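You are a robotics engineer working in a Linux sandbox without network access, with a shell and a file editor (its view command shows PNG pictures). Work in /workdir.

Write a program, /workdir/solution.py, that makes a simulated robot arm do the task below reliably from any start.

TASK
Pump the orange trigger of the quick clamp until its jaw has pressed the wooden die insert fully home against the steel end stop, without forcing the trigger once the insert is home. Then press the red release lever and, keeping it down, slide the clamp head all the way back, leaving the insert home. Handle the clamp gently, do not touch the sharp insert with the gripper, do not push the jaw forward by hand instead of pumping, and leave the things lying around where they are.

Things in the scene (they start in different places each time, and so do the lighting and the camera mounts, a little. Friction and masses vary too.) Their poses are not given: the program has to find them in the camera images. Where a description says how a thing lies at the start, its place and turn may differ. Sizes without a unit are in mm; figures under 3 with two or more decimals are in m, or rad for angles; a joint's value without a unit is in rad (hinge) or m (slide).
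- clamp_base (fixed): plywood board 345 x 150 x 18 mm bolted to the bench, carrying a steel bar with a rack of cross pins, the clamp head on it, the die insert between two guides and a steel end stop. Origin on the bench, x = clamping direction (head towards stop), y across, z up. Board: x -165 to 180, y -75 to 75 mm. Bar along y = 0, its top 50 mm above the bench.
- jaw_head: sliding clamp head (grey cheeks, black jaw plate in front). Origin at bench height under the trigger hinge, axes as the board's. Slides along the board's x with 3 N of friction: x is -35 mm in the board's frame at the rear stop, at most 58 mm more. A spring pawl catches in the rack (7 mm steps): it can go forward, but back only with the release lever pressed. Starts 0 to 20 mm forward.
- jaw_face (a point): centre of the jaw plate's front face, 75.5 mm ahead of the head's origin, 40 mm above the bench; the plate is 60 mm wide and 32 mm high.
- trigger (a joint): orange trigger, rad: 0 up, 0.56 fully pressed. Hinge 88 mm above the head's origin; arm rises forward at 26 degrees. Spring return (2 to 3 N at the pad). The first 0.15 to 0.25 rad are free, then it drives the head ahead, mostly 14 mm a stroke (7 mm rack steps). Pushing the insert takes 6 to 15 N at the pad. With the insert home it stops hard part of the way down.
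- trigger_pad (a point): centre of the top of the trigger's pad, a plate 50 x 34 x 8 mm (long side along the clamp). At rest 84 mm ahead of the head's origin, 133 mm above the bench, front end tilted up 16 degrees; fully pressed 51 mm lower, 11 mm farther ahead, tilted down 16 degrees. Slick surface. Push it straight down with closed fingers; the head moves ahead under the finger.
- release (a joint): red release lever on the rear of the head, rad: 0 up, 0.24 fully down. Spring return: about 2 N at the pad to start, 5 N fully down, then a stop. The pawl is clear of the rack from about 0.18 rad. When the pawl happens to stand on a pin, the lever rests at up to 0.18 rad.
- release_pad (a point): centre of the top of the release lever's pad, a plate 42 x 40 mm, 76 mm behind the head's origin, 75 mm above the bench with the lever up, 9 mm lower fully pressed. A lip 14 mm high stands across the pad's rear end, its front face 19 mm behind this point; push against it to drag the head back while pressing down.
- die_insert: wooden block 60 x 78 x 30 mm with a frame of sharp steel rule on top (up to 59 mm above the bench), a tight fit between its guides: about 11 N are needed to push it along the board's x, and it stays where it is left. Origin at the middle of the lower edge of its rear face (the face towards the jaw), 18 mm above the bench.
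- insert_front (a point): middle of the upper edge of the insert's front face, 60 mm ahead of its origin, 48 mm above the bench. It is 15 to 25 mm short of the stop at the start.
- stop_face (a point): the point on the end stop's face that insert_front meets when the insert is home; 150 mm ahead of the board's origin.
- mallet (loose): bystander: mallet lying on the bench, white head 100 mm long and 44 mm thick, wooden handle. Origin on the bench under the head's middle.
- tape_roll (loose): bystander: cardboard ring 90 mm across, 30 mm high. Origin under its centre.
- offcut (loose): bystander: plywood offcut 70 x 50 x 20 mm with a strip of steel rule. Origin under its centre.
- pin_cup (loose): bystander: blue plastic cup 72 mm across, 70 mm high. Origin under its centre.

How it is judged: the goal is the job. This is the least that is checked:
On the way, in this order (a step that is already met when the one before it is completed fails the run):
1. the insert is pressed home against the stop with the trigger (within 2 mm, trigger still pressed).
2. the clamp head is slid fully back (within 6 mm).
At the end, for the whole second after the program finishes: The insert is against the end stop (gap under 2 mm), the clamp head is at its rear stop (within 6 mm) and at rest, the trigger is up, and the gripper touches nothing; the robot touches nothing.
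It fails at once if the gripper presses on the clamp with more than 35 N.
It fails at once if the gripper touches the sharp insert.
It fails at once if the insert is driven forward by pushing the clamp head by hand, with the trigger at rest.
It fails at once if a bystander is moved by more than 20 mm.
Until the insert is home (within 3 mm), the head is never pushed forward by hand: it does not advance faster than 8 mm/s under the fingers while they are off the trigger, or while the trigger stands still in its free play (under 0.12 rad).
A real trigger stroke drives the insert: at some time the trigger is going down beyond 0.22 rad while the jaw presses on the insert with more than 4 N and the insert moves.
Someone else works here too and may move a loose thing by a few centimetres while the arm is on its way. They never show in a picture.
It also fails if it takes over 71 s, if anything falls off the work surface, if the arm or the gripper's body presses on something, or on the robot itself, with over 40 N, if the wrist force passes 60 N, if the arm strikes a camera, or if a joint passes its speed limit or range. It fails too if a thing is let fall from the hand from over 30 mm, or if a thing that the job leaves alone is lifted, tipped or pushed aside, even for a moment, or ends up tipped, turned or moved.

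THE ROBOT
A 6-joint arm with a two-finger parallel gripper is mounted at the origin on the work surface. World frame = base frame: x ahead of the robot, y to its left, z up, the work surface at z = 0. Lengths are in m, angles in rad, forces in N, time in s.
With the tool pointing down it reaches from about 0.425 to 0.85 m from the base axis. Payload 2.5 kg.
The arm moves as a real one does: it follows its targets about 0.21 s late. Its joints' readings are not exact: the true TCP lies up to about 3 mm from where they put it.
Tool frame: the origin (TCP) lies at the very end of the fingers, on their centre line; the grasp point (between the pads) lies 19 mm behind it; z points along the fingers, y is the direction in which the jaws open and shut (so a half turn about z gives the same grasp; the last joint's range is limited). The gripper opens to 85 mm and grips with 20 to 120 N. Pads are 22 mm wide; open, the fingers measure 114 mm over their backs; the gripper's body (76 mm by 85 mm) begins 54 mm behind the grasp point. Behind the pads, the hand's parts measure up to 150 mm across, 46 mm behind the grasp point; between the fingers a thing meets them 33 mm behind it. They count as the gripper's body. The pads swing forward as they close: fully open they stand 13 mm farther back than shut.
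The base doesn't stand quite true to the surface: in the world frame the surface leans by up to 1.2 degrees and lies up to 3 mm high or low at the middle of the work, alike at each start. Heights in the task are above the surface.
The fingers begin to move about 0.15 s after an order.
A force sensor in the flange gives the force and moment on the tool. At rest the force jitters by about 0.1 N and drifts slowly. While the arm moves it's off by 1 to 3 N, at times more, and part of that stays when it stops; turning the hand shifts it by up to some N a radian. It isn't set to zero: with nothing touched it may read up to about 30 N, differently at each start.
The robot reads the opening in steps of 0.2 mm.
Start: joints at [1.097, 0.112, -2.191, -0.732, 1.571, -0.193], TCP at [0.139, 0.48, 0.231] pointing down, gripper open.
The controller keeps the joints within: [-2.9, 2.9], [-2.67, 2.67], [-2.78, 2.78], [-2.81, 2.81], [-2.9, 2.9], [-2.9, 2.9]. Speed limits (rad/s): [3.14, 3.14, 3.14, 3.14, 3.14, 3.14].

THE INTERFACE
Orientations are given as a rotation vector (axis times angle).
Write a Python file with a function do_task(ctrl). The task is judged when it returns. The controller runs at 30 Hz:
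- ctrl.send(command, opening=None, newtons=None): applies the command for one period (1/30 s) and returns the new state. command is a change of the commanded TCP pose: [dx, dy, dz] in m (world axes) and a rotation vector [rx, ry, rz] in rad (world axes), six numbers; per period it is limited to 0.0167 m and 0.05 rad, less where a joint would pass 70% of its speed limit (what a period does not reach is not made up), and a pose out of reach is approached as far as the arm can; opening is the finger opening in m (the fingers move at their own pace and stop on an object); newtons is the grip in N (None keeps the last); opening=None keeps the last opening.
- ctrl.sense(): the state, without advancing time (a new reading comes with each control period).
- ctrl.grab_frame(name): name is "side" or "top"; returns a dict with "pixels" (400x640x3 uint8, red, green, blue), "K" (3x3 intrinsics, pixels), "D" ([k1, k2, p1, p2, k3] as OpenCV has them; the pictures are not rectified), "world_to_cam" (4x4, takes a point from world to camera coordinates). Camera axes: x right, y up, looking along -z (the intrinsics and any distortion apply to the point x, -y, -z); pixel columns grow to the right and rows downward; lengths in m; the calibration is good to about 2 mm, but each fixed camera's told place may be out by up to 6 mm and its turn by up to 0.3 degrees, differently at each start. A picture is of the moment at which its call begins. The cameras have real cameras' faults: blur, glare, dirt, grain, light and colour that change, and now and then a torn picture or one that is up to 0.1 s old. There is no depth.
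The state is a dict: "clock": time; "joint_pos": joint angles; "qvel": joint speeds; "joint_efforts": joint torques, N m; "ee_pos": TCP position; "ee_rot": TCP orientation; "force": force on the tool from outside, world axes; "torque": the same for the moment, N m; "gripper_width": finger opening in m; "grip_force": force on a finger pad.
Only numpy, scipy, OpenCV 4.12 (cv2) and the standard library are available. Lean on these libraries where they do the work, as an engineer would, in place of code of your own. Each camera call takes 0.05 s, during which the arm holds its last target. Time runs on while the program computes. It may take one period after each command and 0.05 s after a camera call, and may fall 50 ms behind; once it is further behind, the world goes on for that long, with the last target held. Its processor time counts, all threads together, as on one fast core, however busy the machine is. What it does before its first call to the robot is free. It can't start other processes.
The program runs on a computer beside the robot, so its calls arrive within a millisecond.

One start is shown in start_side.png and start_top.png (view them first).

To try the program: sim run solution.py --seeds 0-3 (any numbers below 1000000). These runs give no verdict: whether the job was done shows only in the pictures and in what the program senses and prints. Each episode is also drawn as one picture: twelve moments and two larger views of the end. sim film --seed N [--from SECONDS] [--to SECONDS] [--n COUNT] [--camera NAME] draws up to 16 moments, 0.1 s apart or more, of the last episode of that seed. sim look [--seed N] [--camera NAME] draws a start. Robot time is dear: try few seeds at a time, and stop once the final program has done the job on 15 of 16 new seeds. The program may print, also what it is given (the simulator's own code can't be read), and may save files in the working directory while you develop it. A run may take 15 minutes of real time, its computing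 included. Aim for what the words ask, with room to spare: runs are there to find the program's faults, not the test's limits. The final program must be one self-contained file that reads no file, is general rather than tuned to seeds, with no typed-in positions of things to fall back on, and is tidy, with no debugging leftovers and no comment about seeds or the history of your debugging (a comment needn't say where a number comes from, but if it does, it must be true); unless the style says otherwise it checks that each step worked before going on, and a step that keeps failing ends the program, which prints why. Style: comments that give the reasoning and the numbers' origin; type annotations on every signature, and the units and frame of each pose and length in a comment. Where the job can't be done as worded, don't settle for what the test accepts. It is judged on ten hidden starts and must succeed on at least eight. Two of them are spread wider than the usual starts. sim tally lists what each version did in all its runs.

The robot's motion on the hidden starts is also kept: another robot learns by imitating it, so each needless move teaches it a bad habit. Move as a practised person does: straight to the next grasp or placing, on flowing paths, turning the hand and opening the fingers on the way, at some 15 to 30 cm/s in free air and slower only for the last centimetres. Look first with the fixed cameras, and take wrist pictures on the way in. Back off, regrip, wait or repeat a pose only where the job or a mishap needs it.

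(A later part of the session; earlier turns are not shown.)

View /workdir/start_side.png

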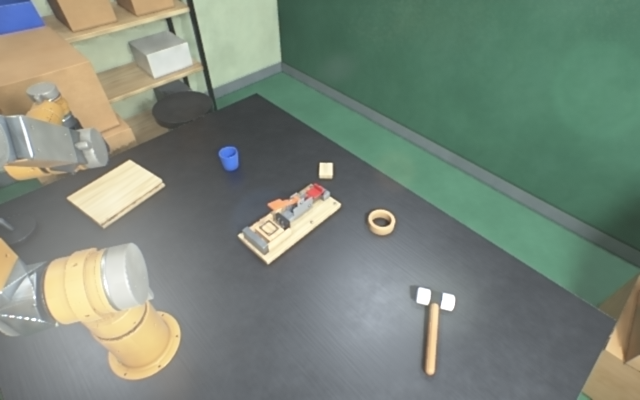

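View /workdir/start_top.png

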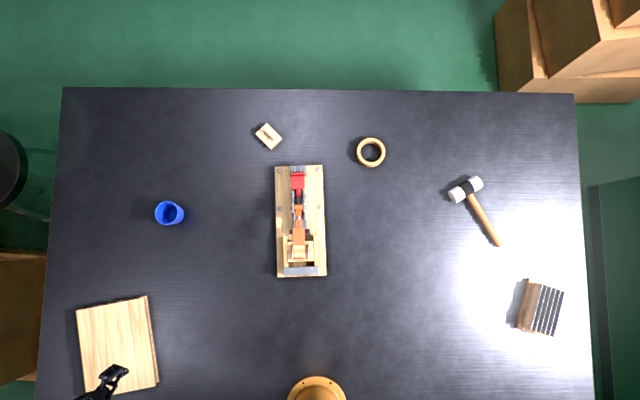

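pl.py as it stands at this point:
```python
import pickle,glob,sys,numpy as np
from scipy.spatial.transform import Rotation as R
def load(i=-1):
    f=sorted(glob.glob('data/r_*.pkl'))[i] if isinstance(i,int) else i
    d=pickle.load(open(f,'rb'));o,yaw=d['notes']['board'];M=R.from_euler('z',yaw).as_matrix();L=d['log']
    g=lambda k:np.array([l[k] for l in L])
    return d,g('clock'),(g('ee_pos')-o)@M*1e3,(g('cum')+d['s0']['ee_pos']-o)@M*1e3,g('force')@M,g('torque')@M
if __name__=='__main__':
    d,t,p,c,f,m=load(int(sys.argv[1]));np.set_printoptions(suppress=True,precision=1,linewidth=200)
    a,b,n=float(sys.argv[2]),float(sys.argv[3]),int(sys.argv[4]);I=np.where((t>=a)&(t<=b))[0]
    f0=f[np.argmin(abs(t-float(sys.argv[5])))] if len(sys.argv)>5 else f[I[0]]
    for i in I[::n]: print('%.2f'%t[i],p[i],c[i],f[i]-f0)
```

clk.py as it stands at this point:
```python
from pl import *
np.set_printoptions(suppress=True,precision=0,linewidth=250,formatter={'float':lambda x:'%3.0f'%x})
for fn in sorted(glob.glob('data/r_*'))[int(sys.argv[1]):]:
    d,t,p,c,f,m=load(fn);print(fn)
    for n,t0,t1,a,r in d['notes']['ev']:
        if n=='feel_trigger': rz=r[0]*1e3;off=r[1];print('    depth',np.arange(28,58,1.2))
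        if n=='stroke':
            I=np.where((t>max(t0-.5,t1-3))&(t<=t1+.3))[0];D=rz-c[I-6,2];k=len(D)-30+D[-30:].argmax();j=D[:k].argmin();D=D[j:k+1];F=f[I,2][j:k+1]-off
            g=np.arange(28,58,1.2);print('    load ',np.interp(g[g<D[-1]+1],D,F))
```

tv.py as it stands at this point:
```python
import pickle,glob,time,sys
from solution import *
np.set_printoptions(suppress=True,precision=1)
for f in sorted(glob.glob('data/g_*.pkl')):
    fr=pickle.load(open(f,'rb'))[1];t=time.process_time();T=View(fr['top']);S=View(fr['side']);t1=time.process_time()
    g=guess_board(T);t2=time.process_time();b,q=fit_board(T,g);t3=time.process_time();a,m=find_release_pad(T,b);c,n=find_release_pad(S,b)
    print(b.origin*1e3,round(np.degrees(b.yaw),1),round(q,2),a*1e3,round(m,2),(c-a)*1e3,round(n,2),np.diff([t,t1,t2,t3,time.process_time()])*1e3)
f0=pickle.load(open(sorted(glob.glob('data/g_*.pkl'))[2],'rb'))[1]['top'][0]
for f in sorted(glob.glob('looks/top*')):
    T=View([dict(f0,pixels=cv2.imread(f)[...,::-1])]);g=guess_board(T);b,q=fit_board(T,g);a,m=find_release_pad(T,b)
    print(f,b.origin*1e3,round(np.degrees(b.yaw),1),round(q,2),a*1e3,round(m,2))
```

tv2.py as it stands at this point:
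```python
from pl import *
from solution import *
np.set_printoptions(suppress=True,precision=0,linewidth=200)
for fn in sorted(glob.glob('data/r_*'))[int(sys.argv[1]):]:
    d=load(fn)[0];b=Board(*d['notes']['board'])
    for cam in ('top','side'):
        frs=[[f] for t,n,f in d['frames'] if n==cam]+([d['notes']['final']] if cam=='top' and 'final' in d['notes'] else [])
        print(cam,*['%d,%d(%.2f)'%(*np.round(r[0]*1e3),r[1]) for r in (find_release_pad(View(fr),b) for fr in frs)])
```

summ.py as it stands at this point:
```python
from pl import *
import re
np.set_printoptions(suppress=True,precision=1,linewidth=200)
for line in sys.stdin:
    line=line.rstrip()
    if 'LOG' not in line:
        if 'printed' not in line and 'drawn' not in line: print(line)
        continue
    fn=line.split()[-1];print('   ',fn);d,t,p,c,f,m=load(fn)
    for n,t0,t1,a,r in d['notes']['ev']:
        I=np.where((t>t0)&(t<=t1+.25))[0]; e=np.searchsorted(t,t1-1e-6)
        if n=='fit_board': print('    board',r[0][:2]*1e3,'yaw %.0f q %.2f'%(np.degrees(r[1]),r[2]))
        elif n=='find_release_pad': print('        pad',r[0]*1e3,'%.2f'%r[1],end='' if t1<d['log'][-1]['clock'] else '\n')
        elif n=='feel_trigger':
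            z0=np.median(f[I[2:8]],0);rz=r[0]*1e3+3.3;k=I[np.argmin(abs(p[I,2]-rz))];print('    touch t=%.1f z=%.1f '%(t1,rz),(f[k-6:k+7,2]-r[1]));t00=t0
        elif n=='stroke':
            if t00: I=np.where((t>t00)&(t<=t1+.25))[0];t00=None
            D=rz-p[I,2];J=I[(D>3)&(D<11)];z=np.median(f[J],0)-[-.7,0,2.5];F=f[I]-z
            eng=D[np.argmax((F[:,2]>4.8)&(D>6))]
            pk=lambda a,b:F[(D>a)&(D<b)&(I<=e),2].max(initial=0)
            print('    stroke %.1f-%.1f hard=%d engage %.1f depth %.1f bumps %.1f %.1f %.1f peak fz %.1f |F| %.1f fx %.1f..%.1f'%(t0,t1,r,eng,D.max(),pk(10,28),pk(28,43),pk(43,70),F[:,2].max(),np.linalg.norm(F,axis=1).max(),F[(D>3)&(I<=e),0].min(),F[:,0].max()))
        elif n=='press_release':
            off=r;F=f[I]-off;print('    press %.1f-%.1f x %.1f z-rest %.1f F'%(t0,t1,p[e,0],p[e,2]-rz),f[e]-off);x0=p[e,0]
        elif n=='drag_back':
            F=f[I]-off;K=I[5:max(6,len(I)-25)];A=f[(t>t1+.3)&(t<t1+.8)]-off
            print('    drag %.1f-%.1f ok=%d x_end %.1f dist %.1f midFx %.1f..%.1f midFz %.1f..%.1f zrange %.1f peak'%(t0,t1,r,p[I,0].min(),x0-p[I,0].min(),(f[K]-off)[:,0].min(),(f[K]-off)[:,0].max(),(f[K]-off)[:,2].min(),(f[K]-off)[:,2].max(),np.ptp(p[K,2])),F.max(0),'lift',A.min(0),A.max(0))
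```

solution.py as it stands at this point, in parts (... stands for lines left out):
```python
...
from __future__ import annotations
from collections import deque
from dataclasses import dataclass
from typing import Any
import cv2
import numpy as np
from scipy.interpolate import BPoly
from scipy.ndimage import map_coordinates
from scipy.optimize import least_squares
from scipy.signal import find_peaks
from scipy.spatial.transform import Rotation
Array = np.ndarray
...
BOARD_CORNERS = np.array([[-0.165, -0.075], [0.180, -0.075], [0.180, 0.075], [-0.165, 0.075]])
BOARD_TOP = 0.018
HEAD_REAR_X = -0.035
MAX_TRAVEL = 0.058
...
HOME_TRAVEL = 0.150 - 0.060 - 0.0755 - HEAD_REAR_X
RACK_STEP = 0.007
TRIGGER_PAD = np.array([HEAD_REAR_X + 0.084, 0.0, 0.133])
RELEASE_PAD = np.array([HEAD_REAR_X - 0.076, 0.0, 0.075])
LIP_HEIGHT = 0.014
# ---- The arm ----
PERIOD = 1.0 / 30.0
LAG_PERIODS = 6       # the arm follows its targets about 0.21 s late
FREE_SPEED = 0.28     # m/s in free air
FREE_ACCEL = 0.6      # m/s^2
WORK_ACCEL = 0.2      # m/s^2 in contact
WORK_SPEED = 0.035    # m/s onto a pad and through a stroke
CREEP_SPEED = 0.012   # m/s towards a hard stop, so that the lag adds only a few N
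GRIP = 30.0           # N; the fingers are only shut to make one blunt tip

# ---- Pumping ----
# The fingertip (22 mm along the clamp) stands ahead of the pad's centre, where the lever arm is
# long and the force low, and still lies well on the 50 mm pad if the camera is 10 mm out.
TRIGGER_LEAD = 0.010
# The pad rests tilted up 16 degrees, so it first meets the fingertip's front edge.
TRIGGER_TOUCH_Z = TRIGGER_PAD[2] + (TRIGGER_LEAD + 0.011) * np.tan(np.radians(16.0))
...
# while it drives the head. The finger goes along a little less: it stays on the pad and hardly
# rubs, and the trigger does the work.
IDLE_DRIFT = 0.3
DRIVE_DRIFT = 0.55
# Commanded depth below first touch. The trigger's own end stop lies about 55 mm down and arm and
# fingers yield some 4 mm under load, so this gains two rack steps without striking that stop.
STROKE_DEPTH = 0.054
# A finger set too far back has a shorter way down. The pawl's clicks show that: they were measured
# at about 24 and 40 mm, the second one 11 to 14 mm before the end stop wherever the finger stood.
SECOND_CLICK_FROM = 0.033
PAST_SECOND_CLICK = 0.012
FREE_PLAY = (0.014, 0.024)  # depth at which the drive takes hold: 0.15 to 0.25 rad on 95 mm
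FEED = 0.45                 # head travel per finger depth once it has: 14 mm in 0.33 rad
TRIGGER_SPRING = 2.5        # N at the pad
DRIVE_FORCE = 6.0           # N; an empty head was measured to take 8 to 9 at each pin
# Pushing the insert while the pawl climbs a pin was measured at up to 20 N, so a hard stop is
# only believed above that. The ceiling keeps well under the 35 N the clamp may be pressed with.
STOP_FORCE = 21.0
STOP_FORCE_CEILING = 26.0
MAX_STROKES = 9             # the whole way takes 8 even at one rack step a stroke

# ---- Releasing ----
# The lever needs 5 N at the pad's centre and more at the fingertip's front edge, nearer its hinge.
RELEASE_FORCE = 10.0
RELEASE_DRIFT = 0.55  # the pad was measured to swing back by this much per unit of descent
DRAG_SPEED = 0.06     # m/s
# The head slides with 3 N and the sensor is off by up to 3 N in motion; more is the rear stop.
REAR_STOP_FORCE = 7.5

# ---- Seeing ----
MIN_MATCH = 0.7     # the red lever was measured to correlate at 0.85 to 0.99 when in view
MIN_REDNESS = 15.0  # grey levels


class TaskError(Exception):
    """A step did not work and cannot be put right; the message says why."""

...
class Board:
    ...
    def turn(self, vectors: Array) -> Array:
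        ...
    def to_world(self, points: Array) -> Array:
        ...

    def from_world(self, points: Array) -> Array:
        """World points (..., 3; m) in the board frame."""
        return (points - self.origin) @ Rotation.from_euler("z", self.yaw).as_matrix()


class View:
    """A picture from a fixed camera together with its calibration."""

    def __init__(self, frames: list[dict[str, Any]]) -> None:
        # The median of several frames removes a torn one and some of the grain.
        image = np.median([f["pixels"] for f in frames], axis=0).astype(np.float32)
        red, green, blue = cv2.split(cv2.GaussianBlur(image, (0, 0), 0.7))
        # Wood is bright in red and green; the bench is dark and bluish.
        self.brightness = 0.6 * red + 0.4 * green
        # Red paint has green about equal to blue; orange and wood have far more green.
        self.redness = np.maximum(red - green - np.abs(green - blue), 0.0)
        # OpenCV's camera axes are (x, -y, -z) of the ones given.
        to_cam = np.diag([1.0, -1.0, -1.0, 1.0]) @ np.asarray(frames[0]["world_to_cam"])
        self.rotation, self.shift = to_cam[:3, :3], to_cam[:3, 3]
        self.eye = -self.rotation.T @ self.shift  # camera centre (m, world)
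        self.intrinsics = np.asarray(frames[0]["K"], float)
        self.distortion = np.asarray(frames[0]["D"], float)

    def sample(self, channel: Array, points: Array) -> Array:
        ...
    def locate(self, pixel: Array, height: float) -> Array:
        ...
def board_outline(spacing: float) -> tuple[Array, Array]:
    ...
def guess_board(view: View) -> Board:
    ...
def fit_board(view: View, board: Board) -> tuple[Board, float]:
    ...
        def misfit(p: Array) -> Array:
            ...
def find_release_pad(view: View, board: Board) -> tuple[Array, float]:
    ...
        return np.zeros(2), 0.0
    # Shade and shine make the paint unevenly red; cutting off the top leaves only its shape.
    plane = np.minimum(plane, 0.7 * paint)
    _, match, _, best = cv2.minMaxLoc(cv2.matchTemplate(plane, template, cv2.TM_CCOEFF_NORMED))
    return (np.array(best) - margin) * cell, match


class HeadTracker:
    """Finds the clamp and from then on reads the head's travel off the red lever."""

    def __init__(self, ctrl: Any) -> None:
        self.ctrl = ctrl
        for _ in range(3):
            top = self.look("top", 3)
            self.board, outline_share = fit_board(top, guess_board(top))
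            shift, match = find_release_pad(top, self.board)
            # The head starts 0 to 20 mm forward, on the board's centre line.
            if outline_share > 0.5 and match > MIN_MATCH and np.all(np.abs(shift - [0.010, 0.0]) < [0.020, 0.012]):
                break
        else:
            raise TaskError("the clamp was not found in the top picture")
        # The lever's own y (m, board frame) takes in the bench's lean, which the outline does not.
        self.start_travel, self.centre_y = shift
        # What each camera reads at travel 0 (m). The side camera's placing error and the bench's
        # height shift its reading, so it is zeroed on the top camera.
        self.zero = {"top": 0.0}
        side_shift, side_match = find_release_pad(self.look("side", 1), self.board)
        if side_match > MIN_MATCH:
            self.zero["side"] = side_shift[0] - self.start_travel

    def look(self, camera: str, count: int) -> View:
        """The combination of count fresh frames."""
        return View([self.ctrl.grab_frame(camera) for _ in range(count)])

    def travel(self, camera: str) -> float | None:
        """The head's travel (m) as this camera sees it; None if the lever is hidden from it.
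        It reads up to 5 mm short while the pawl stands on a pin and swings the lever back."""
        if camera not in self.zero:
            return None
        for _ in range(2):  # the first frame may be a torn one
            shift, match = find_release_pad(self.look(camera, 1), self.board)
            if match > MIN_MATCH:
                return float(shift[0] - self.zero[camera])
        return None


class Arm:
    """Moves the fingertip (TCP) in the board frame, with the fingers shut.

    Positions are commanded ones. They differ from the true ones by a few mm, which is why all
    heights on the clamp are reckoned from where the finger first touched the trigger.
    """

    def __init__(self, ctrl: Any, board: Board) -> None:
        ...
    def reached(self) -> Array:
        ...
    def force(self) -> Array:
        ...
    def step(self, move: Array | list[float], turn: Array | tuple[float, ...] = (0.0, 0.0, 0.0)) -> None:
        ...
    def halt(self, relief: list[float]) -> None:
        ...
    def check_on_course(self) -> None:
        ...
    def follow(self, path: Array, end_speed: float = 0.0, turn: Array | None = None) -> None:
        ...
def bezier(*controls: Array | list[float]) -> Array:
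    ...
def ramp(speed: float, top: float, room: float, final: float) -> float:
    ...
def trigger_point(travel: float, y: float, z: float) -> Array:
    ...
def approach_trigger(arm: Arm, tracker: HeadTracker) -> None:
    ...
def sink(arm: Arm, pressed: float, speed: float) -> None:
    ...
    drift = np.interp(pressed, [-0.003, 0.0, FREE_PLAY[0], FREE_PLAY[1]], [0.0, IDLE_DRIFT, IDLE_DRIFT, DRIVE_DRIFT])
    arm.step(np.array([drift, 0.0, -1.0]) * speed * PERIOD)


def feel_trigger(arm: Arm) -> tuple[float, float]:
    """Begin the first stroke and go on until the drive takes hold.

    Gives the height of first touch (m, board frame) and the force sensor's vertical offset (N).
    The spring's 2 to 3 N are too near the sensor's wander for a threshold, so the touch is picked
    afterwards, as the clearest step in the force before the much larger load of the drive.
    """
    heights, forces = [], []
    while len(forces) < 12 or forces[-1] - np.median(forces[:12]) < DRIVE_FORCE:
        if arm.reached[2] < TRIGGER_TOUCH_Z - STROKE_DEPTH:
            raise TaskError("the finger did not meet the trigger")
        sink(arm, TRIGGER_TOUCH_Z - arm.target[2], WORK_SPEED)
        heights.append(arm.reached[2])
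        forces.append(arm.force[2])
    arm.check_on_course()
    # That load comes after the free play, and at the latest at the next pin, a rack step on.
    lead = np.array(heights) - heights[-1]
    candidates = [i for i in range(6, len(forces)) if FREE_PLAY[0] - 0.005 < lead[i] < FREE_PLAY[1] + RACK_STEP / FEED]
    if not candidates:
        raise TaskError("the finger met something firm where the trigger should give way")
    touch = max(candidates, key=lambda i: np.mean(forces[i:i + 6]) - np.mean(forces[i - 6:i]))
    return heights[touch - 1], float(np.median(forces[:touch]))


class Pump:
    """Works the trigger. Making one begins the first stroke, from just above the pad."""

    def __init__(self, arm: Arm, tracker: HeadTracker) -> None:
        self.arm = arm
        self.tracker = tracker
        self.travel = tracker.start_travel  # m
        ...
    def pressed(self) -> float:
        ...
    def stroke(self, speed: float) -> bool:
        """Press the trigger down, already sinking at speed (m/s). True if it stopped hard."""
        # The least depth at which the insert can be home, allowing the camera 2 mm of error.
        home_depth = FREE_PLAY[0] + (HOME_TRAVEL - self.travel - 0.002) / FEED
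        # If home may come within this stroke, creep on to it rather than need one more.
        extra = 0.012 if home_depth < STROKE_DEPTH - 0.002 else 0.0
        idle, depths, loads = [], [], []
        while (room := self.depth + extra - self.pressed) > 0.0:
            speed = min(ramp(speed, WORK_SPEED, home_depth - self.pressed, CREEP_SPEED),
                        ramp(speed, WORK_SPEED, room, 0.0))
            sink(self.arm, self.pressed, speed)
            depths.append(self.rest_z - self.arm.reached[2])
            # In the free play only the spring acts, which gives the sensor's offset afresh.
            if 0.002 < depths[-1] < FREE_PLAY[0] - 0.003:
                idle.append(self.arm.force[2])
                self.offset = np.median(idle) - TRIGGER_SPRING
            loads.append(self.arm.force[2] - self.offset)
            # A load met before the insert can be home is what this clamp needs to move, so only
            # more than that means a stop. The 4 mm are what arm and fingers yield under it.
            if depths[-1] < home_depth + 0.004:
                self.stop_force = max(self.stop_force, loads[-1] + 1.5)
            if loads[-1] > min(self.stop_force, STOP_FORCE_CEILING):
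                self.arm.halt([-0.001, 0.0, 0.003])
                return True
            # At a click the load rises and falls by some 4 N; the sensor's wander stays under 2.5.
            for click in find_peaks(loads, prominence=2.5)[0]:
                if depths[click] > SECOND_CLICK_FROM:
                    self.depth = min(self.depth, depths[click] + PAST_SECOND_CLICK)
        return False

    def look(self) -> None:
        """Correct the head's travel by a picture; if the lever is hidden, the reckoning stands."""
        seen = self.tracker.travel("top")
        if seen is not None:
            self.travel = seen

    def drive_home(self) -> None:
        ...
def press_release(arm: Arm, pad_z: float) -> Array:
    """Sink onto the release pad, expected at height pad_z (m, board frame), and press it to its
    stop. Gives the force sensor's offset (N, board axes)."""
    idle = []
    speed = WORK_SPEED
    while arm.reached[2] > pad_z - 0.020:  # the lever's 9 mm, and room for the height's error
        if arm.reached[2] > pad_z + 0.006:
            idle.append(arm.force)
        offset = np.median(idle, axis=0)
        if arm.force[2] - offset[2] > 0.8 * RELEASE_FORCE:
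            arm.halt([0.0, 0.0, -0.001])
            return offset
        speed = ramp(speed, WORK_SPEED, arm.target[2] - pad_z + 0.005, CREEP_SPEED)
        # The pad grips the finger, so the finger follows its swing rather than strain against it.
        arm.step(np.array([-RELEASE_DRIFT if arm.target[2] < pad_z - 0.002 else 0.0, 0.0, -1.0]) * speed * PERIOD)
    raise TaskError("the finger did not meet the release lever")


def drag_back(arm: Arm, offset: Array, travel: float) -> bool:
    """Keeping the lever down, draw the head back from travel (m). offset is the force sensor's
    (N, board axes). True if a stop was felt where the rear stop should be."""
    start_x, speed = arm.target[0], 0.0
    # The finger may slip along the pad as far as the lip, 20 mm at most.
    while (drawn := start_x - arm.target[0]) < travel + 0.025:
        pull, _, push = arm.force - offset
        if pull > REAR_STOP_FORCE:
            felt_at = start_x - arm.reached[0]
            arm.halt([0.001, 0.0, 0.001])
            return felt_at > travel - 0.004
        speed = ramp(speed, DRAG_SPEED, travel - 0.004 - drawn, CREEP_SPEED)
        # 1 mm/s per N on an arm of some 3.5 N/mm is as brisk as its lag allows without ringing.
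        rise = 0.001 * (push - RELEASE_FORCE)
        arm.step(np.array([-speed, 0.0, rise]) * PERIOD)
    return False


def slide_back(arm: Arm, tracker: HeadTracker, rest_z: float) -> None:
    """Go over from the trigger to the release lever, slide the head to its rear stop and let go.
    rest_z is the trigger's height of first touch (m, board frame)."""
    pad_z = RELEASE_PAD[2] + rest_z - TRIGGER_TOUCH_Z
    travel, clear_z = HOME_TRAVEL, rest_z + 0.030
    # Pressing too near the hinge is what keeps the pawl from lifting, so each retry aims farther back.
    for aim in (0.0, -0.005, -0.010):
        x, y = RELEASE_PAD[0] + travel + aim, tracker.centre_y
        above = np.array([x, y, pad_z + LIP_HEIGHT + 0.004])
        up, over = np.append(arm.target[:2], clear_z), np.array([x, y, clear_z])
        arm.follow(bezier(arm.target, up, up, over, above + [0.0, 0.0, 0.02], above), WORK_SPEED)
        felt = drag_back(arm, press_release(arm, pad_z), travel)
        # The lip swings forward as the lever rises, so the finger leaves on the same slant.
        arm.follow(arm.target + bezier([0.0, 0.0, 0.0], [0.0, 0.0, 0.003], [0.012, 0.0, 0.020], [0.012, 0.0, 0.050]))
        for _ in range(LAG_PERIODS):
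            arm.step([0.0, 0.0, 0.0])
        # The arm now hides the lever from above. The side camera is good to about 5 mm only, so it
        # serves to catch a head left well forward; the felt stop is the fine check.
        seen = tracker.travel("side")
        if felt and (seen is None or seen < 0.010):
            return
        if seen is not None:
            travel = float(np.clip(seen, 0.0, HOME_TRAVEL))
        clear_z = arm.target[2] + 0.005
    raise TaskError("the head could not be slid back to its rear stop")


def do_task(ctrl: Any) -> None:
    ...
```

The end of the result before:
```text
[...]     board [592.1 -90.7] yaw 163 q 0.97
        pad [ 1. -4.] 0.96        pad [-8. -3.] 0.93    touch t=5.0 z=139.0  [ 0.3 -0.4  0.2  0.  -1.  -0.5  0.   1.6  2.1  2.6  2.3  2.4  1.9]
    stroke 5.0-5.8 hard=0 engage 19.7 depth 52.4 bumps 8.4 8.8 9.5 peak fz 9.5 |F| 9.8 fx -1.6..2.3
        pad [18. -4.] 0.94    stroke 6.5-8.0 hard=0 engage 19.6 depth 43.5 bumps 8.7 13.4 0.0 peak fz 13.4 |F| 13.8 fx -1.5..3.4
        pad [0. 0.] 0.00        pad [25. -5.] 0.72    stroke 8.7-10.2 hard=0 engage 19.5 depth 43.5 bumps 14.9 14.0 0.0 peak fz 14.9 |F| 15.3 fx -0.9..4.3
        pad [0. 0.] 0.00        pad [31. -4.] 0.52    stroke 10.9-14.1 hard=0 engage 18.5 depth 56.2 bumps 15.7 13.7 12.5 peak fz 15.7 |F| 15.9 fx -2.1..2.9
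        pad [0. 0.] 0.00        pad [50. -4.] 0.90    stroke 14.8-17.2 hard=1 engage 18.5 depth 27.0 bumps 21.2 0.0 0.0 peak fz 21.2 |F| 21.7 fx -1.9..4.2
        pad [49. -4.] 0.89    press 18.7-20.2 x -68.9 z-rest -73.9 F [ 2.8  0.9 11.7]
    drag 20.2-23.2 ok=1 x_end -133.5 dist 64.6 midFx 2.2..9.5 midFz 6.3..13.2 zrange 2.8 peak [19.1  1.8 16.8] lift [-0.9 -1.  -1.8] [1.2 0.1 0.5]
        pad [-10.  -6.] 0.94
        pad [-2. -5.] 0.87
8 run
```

```bash
cd /workdir; python3 - <<'E'
from pl import *
import cv2
d=load('data/r_1799214770510019818.pkl')[0]
ims=[f['pixels'][120:320,250:450,::-1] for t,n,f in d['frames'] if n=='top'][1:]
print([round(t,2) for t,n,f in d['frames'] if n=='top'])
ims+=[ims[0]*0]*(-len(ims)%5)
cv2.imwrite('z.png',cv2.resize(np.vstack([np.hstack(ims[i:i+5]) for i in range(0,len(ims),5)]),None,fx=2,fy=2,interpolation=cv2.INTER_CUBIC))
np.set_printoptions(suppress=True,linewidth=250,formatter={'float':lambda x:'%4.1f'%x})
for fn in ['data/r_1799214733697914512.pkl','data/r_1799214735820650746.pkl']:
  d,t,p,c,f,m=load(fn)
  for n,t0,t1,a,r in d['notes']['ev']:
    if n=='feel_trigger': I=(t>t0)&(t<=t1);print(f[I,2]-np.median(f[I,2][:12]));print(p[I,2])
E
python3 clk.py -1
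```

View /workdir/z.png

```text
[0.0, 0.05, 0.1, 6.4, 8.58, 8.63, 10.82, 10.87, 14.72, 14.77, 17.25]
[-0.5 -0.8  0.1 -0.9 -0.6  0.6  0.3 -0.0  0.0 -0.5  0.5  1.4  0.7  0.1  0.0  0.1 -0.2  0.3  0.3 -0.1  0.1 -0.4 -0.0  0.9  0.3  0.2  0.8  0.1 -0.3  1.3  2.1  1.9  1.7  1.8  1.8  2.2  2.2  1.7  2.1  1.3  0.8  1.6  1.7  2.0  4.2  4.8  5.0  5.7  5.7
  6.5]
[177.7 174.1 171.1 168.6 166.4 164.6 163.0 161.6 160.2 158.8 157.5 156.2 155.0 153.7 152.4 151.2 149.9 148.7 147.5 146.3 145.1 143.9 142.7 141.5 140.3 139.1 137.9 136.7 135.6 134.5 133.6 132.6 131.5 130.3 129.0 127.7 126.5 125.3 124.1 122.9 121.8
 120.6 119.4 118.3 117.2 116.2 115.2 114.2 113.0 111.8]
[-0.7 -0.9 -1.2 -0.1 -0.5  0.1 -0.4  0.5  0.5  0.9  0.8  0.1  0.0 -0.2  0.0  0.0  0.4  0.3  0.3 -0.3 -0.3  0.2 -0.0 -0.6 -0.3 -0.1 -0.1 -0.1  1.5  1.1  1.6  1.3  1.0  1.0  1.7  2.2  2.3  2.0  1.6  1.7  1.7  1.7  2.2  3.9  5.5  5.7  5.8  6.1]
[178.8 175.3 172.2 169.7 167.5 165.7 164.0 162.4 160.9 159.4 157.9 156.6 155.2 153.9 152.6 151.3 150.1 148.8 147.6 146.3 145.1 143.9 142.7 141.5 140.3 139.1 137.9 136.7 135.7 134.8 133.8 132.6 131.3 130.0 128.8 127.6 126.4 125.2 124.0 122.8 121.7
 120.6 119.4 118.4 117.3 116.3 115.2 114.0]
data/r_1799214770510019818.pkl
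    depth [ 28  29  30  32  33  34  35  36  38  39  40  41  42  44  45  46  47  48  50  51  52  53  54  56  57]
    load  [  6   5   4   5   3   2   3   5   6   7   7   8   8   9   8   5   4   4   4   2   3   4   3]
    load  [  6   5   5   5   8  10  11   9   8  10  11  13  13  13  13  13  12]
    load  [ 12  14  14  11   9   9  10   9   8  10  11  12  12  12  12  11  10]
    load  [ 13  15  13  10   8   9   9   8   8   9   9  10  11  11  11  12  12   9   8   9   8   7   5   6   8]
    load  [ 17  19  21  19  13]
```

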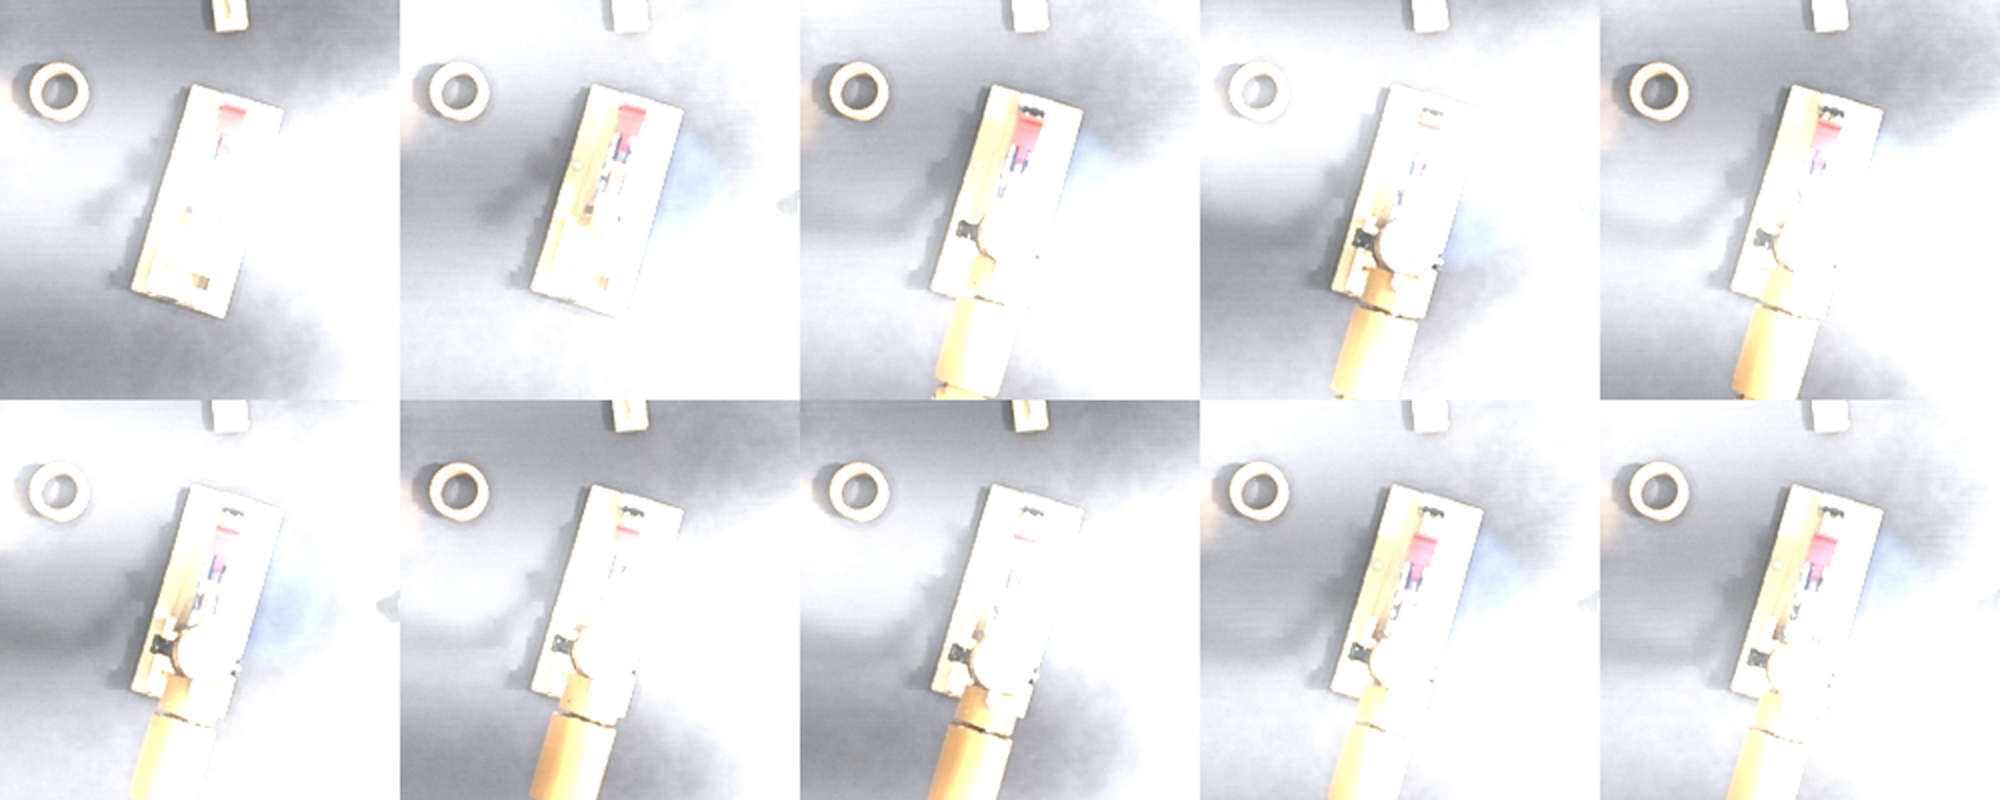

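```bash
cd /workdir; python3 - <<'E'
from pl import *
import cv2
out=[]
for fn in sorted(glob.glob('data/r_*'))+sorted(glob.glob('data/g_*')):
    d=pickle.load(open(fn,'rb'))
    sets=[d[1]['top'],d[1]['side']] if isinstance(d,tuple) else [[f for t,n,f in d['frames'][:3]]]+([d['notes']['final']] if 'final' in d['notes'] else [])
    for fr in sets:
        g=[cv2.GaussianBlur(f['pixels'].mean(2).astype(np.float32),(0,0),1.5) for f in fr];g=[x-cv2.blur(x,(15,15)) for x in g]
        m=np.median(g,0);e=[(abs(x-m)>15).mean() for x in g];k=int(np.argmax(e));out.append((max(e),fn,fr[k]['pixels']))
out.sort(key=lambda x:-x[0]);print(len(out),[(round(a,4),b[-8:]) for a,b,c in out[:10]])
cv2.imwrite('z.png',np.vstack([np.hstack([o[2] for o in out[i:i+3]]) for i in (0,3)])[...,::-1])
E
```

View /workdir/z.png

```text
75 [(np.float64(0.0062), '9818.pkl'), (np.float64(0.0027), '9818.pkl'), (np.float64(0.0019), '7798.pkl'), (np.float64(0.0012), '7798.pkl'), (np.float64(0.0012), '2923.pkl'), (np.float64(0.0011), '8982.pkl'), (np.float64(0.0011), '0001.pkl'), (np.float64(0.001), '0001.pkl'), (np.float64(0.0008), '8730.pkl'), (np.float64(0.0006), '6673.pkl')]
```

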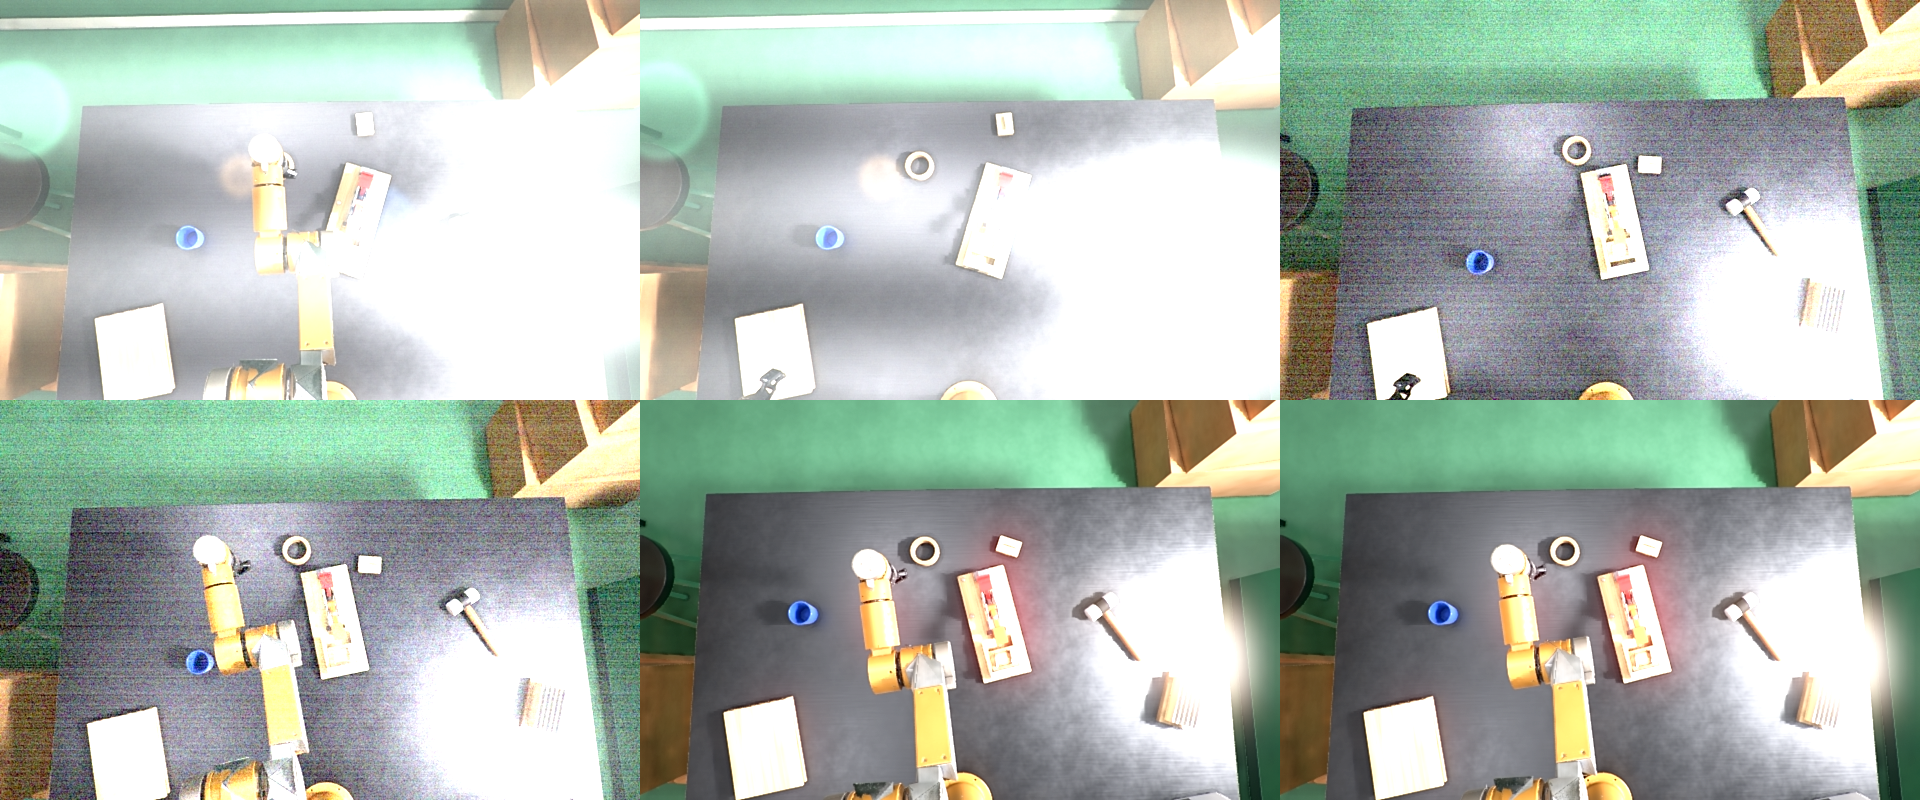

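```bash
cd /workdir; python3 - <<'E'
s=open('head.py').read()
s=s.replace('''        # The median of several frames removes a torn one and some of the grain.
        image = np.median([f["pixels"] for f in frames], axis=0).astype(np.float32)''','''        # Flickering glare can wash the clamp out, so each pixel's darkest value shows the most.
        image = np.min([f["pixels"] for f in frames], axis=0).astype(np.float32)''')
s=s.replace('"""A picture from a fixed camera together with its calibration."""','"""Frames of a still scene from one fixed camera, merged, with the camera\'s calibration."""')
s=s.replace("MIN_MATCH = 0.7 ","MIN_MATCH = 0.8 ")
s=s.replace("CREEP_SPEED = 0.012   # m/s towards a hard stop, so that the lag adds only a few N\n","""# m/s towards a hard stop, so that the lag adds only a few N; the arm is stiffer sideways.
CREEP_DOWN = 0.016
CREEP_BACK = 0.012
""")
s=s.replace("RELEASE_DRIFT =","# Aiming a little behind the centre leaves the fingertip 5 mm from the lip and far from the hinge.\nRELEASE_LEAD = -0.003\nRELEASE_DRIFT =")
open('head.py','w').write(s)
s=open('body.py').read()
a=s.index("class HeadTracker"); b=s.index("class Arm:")
s=s[:a]+'''class HeadTracker:
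    """Finds the clamp and from then on reads the head's travel off the red lever."""

    def __init__(self, ctrl: Any) -> None:
        self.ctrl = ctrl
        for _ in range(8):
            top = View([ctrl.grab_frame("top") for _ in range(3)])
            self.board, outline_share = fit_board(top, guess_board(top))
            shift, match = find_release_pad(top, self.board)
            # The head starts 0 to 20 mm forward, on the board's centre line.
            plausible = np.all(np.abs(shift - [0.010, 0.0]) < [0.020, 0.012])
            if plausible and outline_share > 0.5 and match > MIN_MATCH:
                break
        else:
            raise TaskError("the clamp was not found in the top pictures")
        # Both in m, board frame. The lever's own y takes in the bench's lean; the outline does not.
        self.start_travel, self.centre_y = shift
        # The side camera's placing error and the bench's height shift its readings, so its
        # reading at travel 0 (m) is worked out from the top camera's.
        side = self.read("side")
        self.side_zero = None if side is None else side - self.start_travel

    def read(self, camera: str) -> float | None:
        """The head's travel (m) as this camera sees it; None if the lever is hidden or washed out.
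        It reads up to 5 mm short while the pawl stands on a pin and swings the lever back."""
        frames = []
        for _ in range(4):
            frames.append(self.ctrl.grab_frame(camera))
            shift, match = find_release_pad(View(frames), self.board)
            if match > MIN_MATCH:
                return float(shift[0])
        return None

    def read_from_side(self) -> float | None:
        """The head's travel (m) by the zeroed side camera; None if that cannot tell."""
        side = None if self.side_zero is None else self.read("side")
        return None if side is None else side - self.side_zero


'''+s[b:]
s=s.replace('tracker.travel("top")','tracker.read("top")').replace('tracker.travel("side")','tracker.read_from_side()')
a=s.index("    Gives the height of first touch"); b=s.index("class Pump")
s=s[:a]+'''    Gives the height of first touch (m, board frame) and the force sensor's vertical offset (N).
    The spring's 2 to 3 N are too near the sensor's wander for a threshold, so the touch is picked
    afterwards, from the whole record of the force.
    """
    heights, forces = [], []
    airborne = 12  # periods that the approach's clearance leaves before any touch
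    while len(forces) < airborne or forces[-1] - np.median(forces[:airborne]) < DRIVE_FORCE:
        if arm.reached[2] < TRIGGER_TOUCH_Z - STROKE_DEPTH:
            raise TaskError("the finger did not meet the trigger")
        sink(arm, TRIGGER_TOUCH_Z - arm.target[2], WORK_SPEED)
        heights.append(arm.reached[2])
        forces.append(arm.force[2])
    arm.check_on_course()
    # Cut off at the spring's least force, the record is a single step; find its best-fitting place.
    record = np.minimum(np.array(forces) - np.median(forces[:airborne]), 2.0)
    touch = min(range(1, len(record)), key=lambda i: i * record[:i].var() + (len(record) - i) * record[i:].var())
    if heights[touch - 1] - heights[-1] < FREE_PLAY[0] / 2.0:
        raise TaskError("the finger met something firm where the trigger should give way")
    return heights[touch - 1], float(np.median(forces[:touch]))


'''+s[b:]
s=s.replace('''        extra = 0.012 if home_depth < STROKE_DEPTH - 0.002 else 0.0
''','''        # Even so the finger stays 10 mm above the insert's rule, should it miss the pad.
        extra = 0.016 if home_depth < STROKE_DEPTH - 0.002 else 0.0
        depth = self.depth
''').replace("(room := self.depth + extra","(room := depth + extra")
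s=s.replace("self.depth = min(self.depth, depths[click]","depth = min(depth, depths[click]")
s=s.replace('''            # At a click the load rises and falls by some 4 N; the sensor's wander stays under 2.5.
            for click in find_peaks(loads, prominence=2.5)[0]:''','''            # On a short lever arm a click makes the load rise and fall by 5 N or more; the jaw
            # meeting the insert was seen to make 3.
            for click in find_peaks(loads, prominence=4.0)[0]:''')
s=s.replace("home_depth - self.pressed, CREEP_SPEED","home_depth - self.pressed, CREEP_DOWN").replace("+ 0.005, CREEP_SPEED","+ 0.004, CREEP_DOWN").replace("drawn, CREEP_SPEED","drawn, CREEP_BACK")
s=s.replace("RELEASE_PAD[0] + travel + aim","RELEASE_PAD[0] + RELEASE_LEAD + travel + aim")
open('body.py','w').write(s)
E
cat head.py body.py > solution.py; grep -n CREEP_SPEED solution.py; python3 - <<'E'
from pl import *
for fn in sorted(glob.glob('data/r_*'))[5:]:
  d,t,p,c,f,m=load(fn)
  for n,t0,t1,a,r in d['notes']['ev']:
    if n=='feel_trigger':
        I=np.where((t>t0)&(t<=t1))[0];F=f[I,2];h=c[I-6,2]
        rec=np.minimum(F-np.median(F[:12]),2.);cost=[i*rec[:i].var()+(len(rec)-i)*rec[i:].var() for i in range(1,len(rec))];k=int(np.argmin(cost))+1
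        far=min(x for j,x in enumerate(cost) if abs(j+1-k)>4)
        print('old %.1f new %.1f idx %d lead %.1f  cost %.1f next %.1f'%(r[0]*1e3,h[k-1],k,h[k-1]-h[-1],min(cost),far))
E
python3 tv.py | head -8 | cut -c1-80; python3 tv2.py -1
```

```text
old 129.9 new 131.0 idx 30 lead 19.8  cost 5.5 next 14.4
old 129.9 new 129.8 idx 31 lead 18.7  cost 6.1 next 17.4
old 131.0 new 131.0 idx 30 lead 21.0  cost 7.6 next 21.1
old 133.4 new 133.3 idx 28 lead 21.0  cost 5.5 next 12.6
old 132.2 new 132.2 idx 29 lead 21.0  cost 3.0 next 15.6
old 132.2 new 132.2 idx 29 lead 17.5  cost 7.2 next 23.3
old 133.4 new 134.5 idx 27 lead 19.8  cost 6.9 next 14.4
old 138.0 new 138.0 idx 24 lead 21.0  cost 4.0 next 11.6
old 136.9 new 136.8 idx 25 lead 21.0  cost 4.1 next 12.7
old 132.2 new 132.2 idx 29 lead 22.2  cost 10.6 next 23.1
old 132.2 new 132.2 idx 29 lead 17.5  cost 7.2 next 23.4
old 138.0 new 138.0 idx 24 lead 19.8  cost 3.1 next 12.9
old 131.0 new 131.0 idx 30 lead 19.8  cost 7.2 next 16.2
old 134.5 new 134.5 idx 27 lead 18.7  cost 7.8 next 13.6
old 127.5 new 129.8 idx 31 lead 18.7  cost 5.8 next 14.6
old 127.5 new 127.5 idx 33 lead 17.5  cost 6.1 next 16.9
old 133.4 new 133.3 idx 28 lead 21.0  cost 5.3 next 15.1
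old 133.4 new 133.3 idx 28 lead 21.0  cost 5.4 next 14.4
old 127.5 new 127.5 idx 33 lead 17.5  cost 6.1 next 16.9
old 118.2 new 132.2 idx 29 lead 24.5  cost 9.2 next 18.8
old 133.4 new 133.3 idx 28 lead 23.3  cost 8.3 next 15.4
old 133.4 new 133.3 idx 28 lead 22.2  cost 7.4 next 27.0
old 133.4 new 133.3 idx 28 lead 22.2  cost 6.2 next 21.5
old 132.2 new 132.2 idx 29 lead 18.7  cost 2.4 next 13.4
old 131.0 new 131.0 idx 30 lead 18.7  cost 9.3 next 14.8
old 133.4 new 133.3 idx 28 lead 21.0  cost 11.9 next 25.9
old 135.7 new 135.7 idx 26 lead 22.2  cost 5.3 next 18.4
[565.4   6.8   0. ] 182.9 0.82 [ 0. -3.] 0.97 [0. 4.] 0.93 [12.2 59.8 16.5 16.3]
[620.2  11.3   0. ] 165.0 0.96 [12. -2.] 0.99 [ 3. -1.] 0.91 [ 5.8 46.8 15.2 16.
[601.   -0.2   0. ] 161.9 0.91 [14. -3.] 0.98 [10. 12.] 0.91 [ 6.6 45.2 13.2 15.
[563.3 180.4   0. ] 196.4 0.95 [6. 0.] 0.95 [ 5. 19.] 0.93 [ 5.5 44.2 16.4 15.6]
[605.4 104.9   0. ] 164.3 0.88 [13. -3.] 0.97 [3. 6.] 0.85 [ 5.3 43.6 13.1 16.2]
[551.3  84.2   0. ] 175.5 0.84 [22. -3.] 0.95 [-5. -2.] 0.87 [ 5.3 38.5 13.9 17.
[552.5  59.8   0. ] 170.1 0.92 [ 7. -3.] 0.97 [2. 0.] 0.91 [ 5.  41.3 13.5 15.9]
[564.6  50.2   0. ] 171.8 0.96 [ 2. -4.] 0.97 [1. 6.] 0.91 [ 5.3 43.  15.  16. ]
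top 0,-4(0.97) -3,-6(0.76) 1,-4(0.96) 18,-4(0.94) 0,0(0.00) 25,-5(0.72) 0,0(0.00) 31,-4(0.52) 0,0(0.00) 50,-4(0.90) 49,-4(0.89) 1,-4(0.98)
side -8,-3(0.93) -10,-6(0.94)
```

```bash
cd /workdir; python3 - <<'E'
s=open('body.py').read()
s=s.replace('''travel: float) -> bool:
    """Keeping the lever down, draw the head back from travel (m). offset is the force sensor's
    (N, board axes). True if a stop was felt where the rear stop should be."""''','''travel: float) -> float:
    """Keeping the lever down, draw the head back from travel (m) until it stops; offset is the
    force sensor's (N, board axes). Gives the distance drawn (m)."""''')
s=s.replace('''            felt_at = start_x - arm.reached[0]
            arm.halt([0.001, 0.0, 0.001])
            return felt_at > travel - 0.004
''','''            arm.halt([0.001, 0.0, 0.001])
            return start_x - arm.target[0]
''').replace('''        arm.step(np.array([-speed, 0.0, rise]) * PERIOD)
    return False''','''        arm.step(np.array([-speed, 0.0, rise]) * PERIOD)
    raise TaskError("the finger lost the release lever before the head met its rear stop")''')
s=s.replace("    # The finger may slip along the pad as far as the lip, 20 mm at most.\n    while (drawn := start_x - arm.target[0]) < travel + 0.025:","    # The finger may also slip along the pad as far as the lip, by less than the pad's length.\n    while (drawn := start_x - arm.target[0]) < travel + 0.035:")
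s=s.replace("felt = drag_back(arm, press_release(arm, pad_z), travel)","left = travel - drag_back(arm, press_release(arm, pad_z), travel)")
a=s.index("        # The arm now hides"); b=s.index("        clear_z = arm.target[2] + 0.005")
s=s[:a]+'''        # Where the stop was felt is the fine check: a pawl that caught would leave a rack step or
        # more. The arm now hides the lever from above, and the side camera, which is several mm
        # out, only serves to catch a finger that slipped and left the head well forward.
        seen = tracker.read_from_side()
        if left < 0.005 and (seen is None or seen < 0.010):
            return
        travel = float(np.clip(left if seen is None else seen, 0.0, HOME_TRAVEL))
'''+s[b:]
open('body.py','w').write(s)
s=open('head.py').read()
s=s.replace("""# A finger set too far back has a shorter way down. The pawl's clicks show that: they were measured
# at about 24 and 40 mm, the second one 11 to 14 mm before the end stop wherever the finger stood.""","""# A finger set too far back has a shorter way down. The pawl's clicks show that: they come at about
# 24 and 40 mm, and with the finger set back the end stop was measured 11 to 14 mm after the second.""")
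s=s.replace("# N; an empty head was measured to take 8 to 9 at each pin","# N; even without the insert, each pin was measured to take 7 or more")
s=s.replace("""# Pushing the insert while the pawl climbs a pin was measured at up to 20 N, so a hard stop is
# only believed above that. The ceiling keeps well under the 35 N the clamp may be pressed with.""","""# Pushing the insert while the pawl climbs a pin was measured at 12 to 21 N, so a hard stop is only
# believed above that. The ceiling leaves room for the lag under the 35 N that the clamp may take.""")
s=s.replace("the pad was measured to swing back by this much per unit of descent","the pad was measured to swing back about this much per unit of descent")
open('head.py','w').write(s)
s=open('summ.py').read()
s=s.replace("ok=%d x_end","drawn=%.1f x_end").replace("(t0,t1,r,p[I,0].min()","(t0,t1,r*1e3,p[I,0].min()")
open('summ.py','w').write(s)
E
cat head.py body.py > solution.py
t(){ (cat solution.py; echo; echo "$1"; cat rec.py) > dev.py; echo "== $1"; sim run dev.py --seeds $2 | python3 summ.py; }
t "RELEASE_LEAD=0.022" 0
t "STOP_FORCE=12.0
_s=Pump.stroke
def _st(self,v):
    global STOP_FORCE_CEILING
    self.n=getattr(self,'n',0)+1; STOP_FORCE_CEILING=16. if self.n==2 else 26.
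    r=_s(self,v); STOP_FORCE_CEILING=26.; return r
Pump.stroke=_st" 2
t "_r=HeadTracker.read
HeadTracker.read=lambda s,c: None" 5
```

```text
== RELEASE_LEAD=0.022
seed 0: ran (19.88 s)
  peaks (forces smoothed over 0.04 s; joint_speed as a share of its limit): {'wrist_N': 22.24, 'joint_speed': 0.26}
    Done: the insert is home and the head is at its rear stop.
    T 15.9
    /workdir/data/r_1799214981087736637.pkl
    board [601.   -0.2] yaw 162 q 0.91
        pad [14. -3.] 0.98        pad [24.  9.] 0.91    touch t=4.7 z=135.5  [-0.3 -0.1  0.3  0.6  0.8  0.1  0.3  1.   2.3  2.5  2.4  1.9  1.8]
    stroke 4.7-5.5 hard=0 engage 19.2 depth 51.9 bumps 8.6 9.9 5.6 peak fz 9.9 |F| 10.2 fx -2.2..2.4
        pad [28. -3.] 0.98    stroke 6.2-8.0 hard=0 engage 18.5 depth 50.9 bumps 12.0 17.1 15.2 peak fz 17.1 |F| 18.0 fx -2.5..4.9
        pad [43. -3.] 0.98    stroke 8.6-10.9 hard=1 engage 18.4 depth 40.6 bumps 14.5 22.1 0.0 peak fz 22.1 |F| 22.8 fx -1.2..5.3
        pad [49. -3.] 0.98    press 12.3-13.4 x -45.1 z-rest -69.3 F [0.1 0.7 8.7]
    drag 13.4-15.1 drawn=49.8 x_end -95.0 dist 49.9 midFx 0.6..5.2 midFz 7.0..10.9 zrange 0.7 peak [14.8  3.1 18.1] lift [-1.9 -1.  -1.2] [1.  1.6 1.3]
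        pad [7. 8.] 0.91
        pad [ 1. -2.] 0.98
1 run
== STOP_FORCE=12.0
_s=Pump.stroke
def _st(self,v):
    global STOP_FORCE_CEILING
    self.n=getattr(self,'n',0)+1; STOP_FORCE_CEILING=16. if self.n==2 else 26.
    r=_s(self,v); STOP_FORCE_CEILING=26.; return r
Pump.stroke=_st
seed 2: ran (21.38 s)
  peaks (forces smoothed over 0.04 s; joint_speed as a share of its limit): {'wrist_N': 25.07, 'joint_speed': 0.28}
    Done: the insert is home and the head is at its rear stop.
    T 17.4
    /workdir/data/r_1799215006323873893.pkl
    board [620.2  11.3] yaw 165 q 0.96
        pad [12. -2.] 0.99        pad [15. -3.] 0.91    touch t=4.7 z=134.3  [-0.1 -0.7 -0.4 -0.1  0.2  0.   0.5  1.9  1.9  2.3  2.1  2.3  2.2]
    stroke 4.7-5.6 hard=0 engage 18.0 depth 49.5 bumps 8.5 11.0 7.9 peak fz 11.0 |F| 12.1 fx -1.7..4.9
        pad [28. -3.] 0.98    stroke 6.2-7.4 hard=1 engage 17.5 depth 29.5 bumps 16.2 0.0 0.0 peak fz 16.2 |F| 16.8 fx -1.5..4.6
        pad [29. -3.] 0.99        pad [30. -3.] 0.98    stroke 8.0-9.7 hard=0 engage 13.8 depth 50.1 bumps 17.7 21.6 15.6 peak fz 21.6 |F| 23.5 fx -1.8..8.9
        pad [50. -3.] 0.98    stroke 10.4-12.3 hard=1 engage 17.7 depth 24.9 bumps 24.5 0.0 0.0 peak fz 25.0 |F| 25.5 fx -1.4..5.1
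        pad [50. -3.] 0.98    press 13.8-15.1 x -71.1 z-rest -74.9 F [ 4.5  1.5 11. ]
    drag 15.1-16.6 drawn=47.8 x_end -120.0 dist 49.0 midFx 3.3..4.6 midFz 8.8..11.0 zrange 0.3 peak [ 9.1  2.1 13.3] lift [-3.7 -1.3 -2.4] [1.2 0.9 3.8]
        pad [ 3. -3.] 0.89
        pad [ 0. -3.] 0.99
1 run
== _r=HeadTracker.read
HeadTracker.read=lambda s,c: None
seed 5: ran (21.3 s)
  peaks (forces smoothed over 0.04 s; joint_speed as a share of its limit): {'wrist_N': 26.73, 'joint_speed': 0.27}
    Done: the insert is home and the head is at its rear stop.
    T 17.4
    /workdir/data/r_1799215029670365941.pkl
    board [564.6  50.2] yaw 172 q 0.96
        pad [ 2. -4.] 0.97    touch t=4.5 z=136.7  [-0.6  0.2  0.1 -0.1 -0.1 -0.4  0.   2.6  2.3  2.8  2.8  2.5  3. ]
    stroke 4.5-5.2 hard=0 engage 20.4 depth 52.5 bumps 8.8 8.1 8.6 peak fz 8.8 |F| 9.0 fx -2.0..2.3
    stroke 5.9-7.6 hard=0 engage 17.6 depth 52.5 bumps 7.8 8.3 7.8 peak fz 8.3 |F| 8.7 fx -1.4..0.8
    stroke 8.2-11.3 hard=1 engage 17.7 depth 63.5 bumps 14.9 12.9 24.9 peak fz 27.4 |F| 27.6 fx -2.2..4.6
    press 12.8-14.2 x -72.2 z-rest -73.9 F [ 4.4  0.4 15. ]
    drag 14.2-16.6 drawn=58.2 x_end -129.3 dist 57.0 midFx 3.2..7.3 midFz 6.3..13.1 zrange 2.7 peak [14.8  1.2 15.3] lift [-1.  -0.8 -0.6] [0.5 0.4 1.8]
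        pad [ 2. -4.] 0.97
1 run
```

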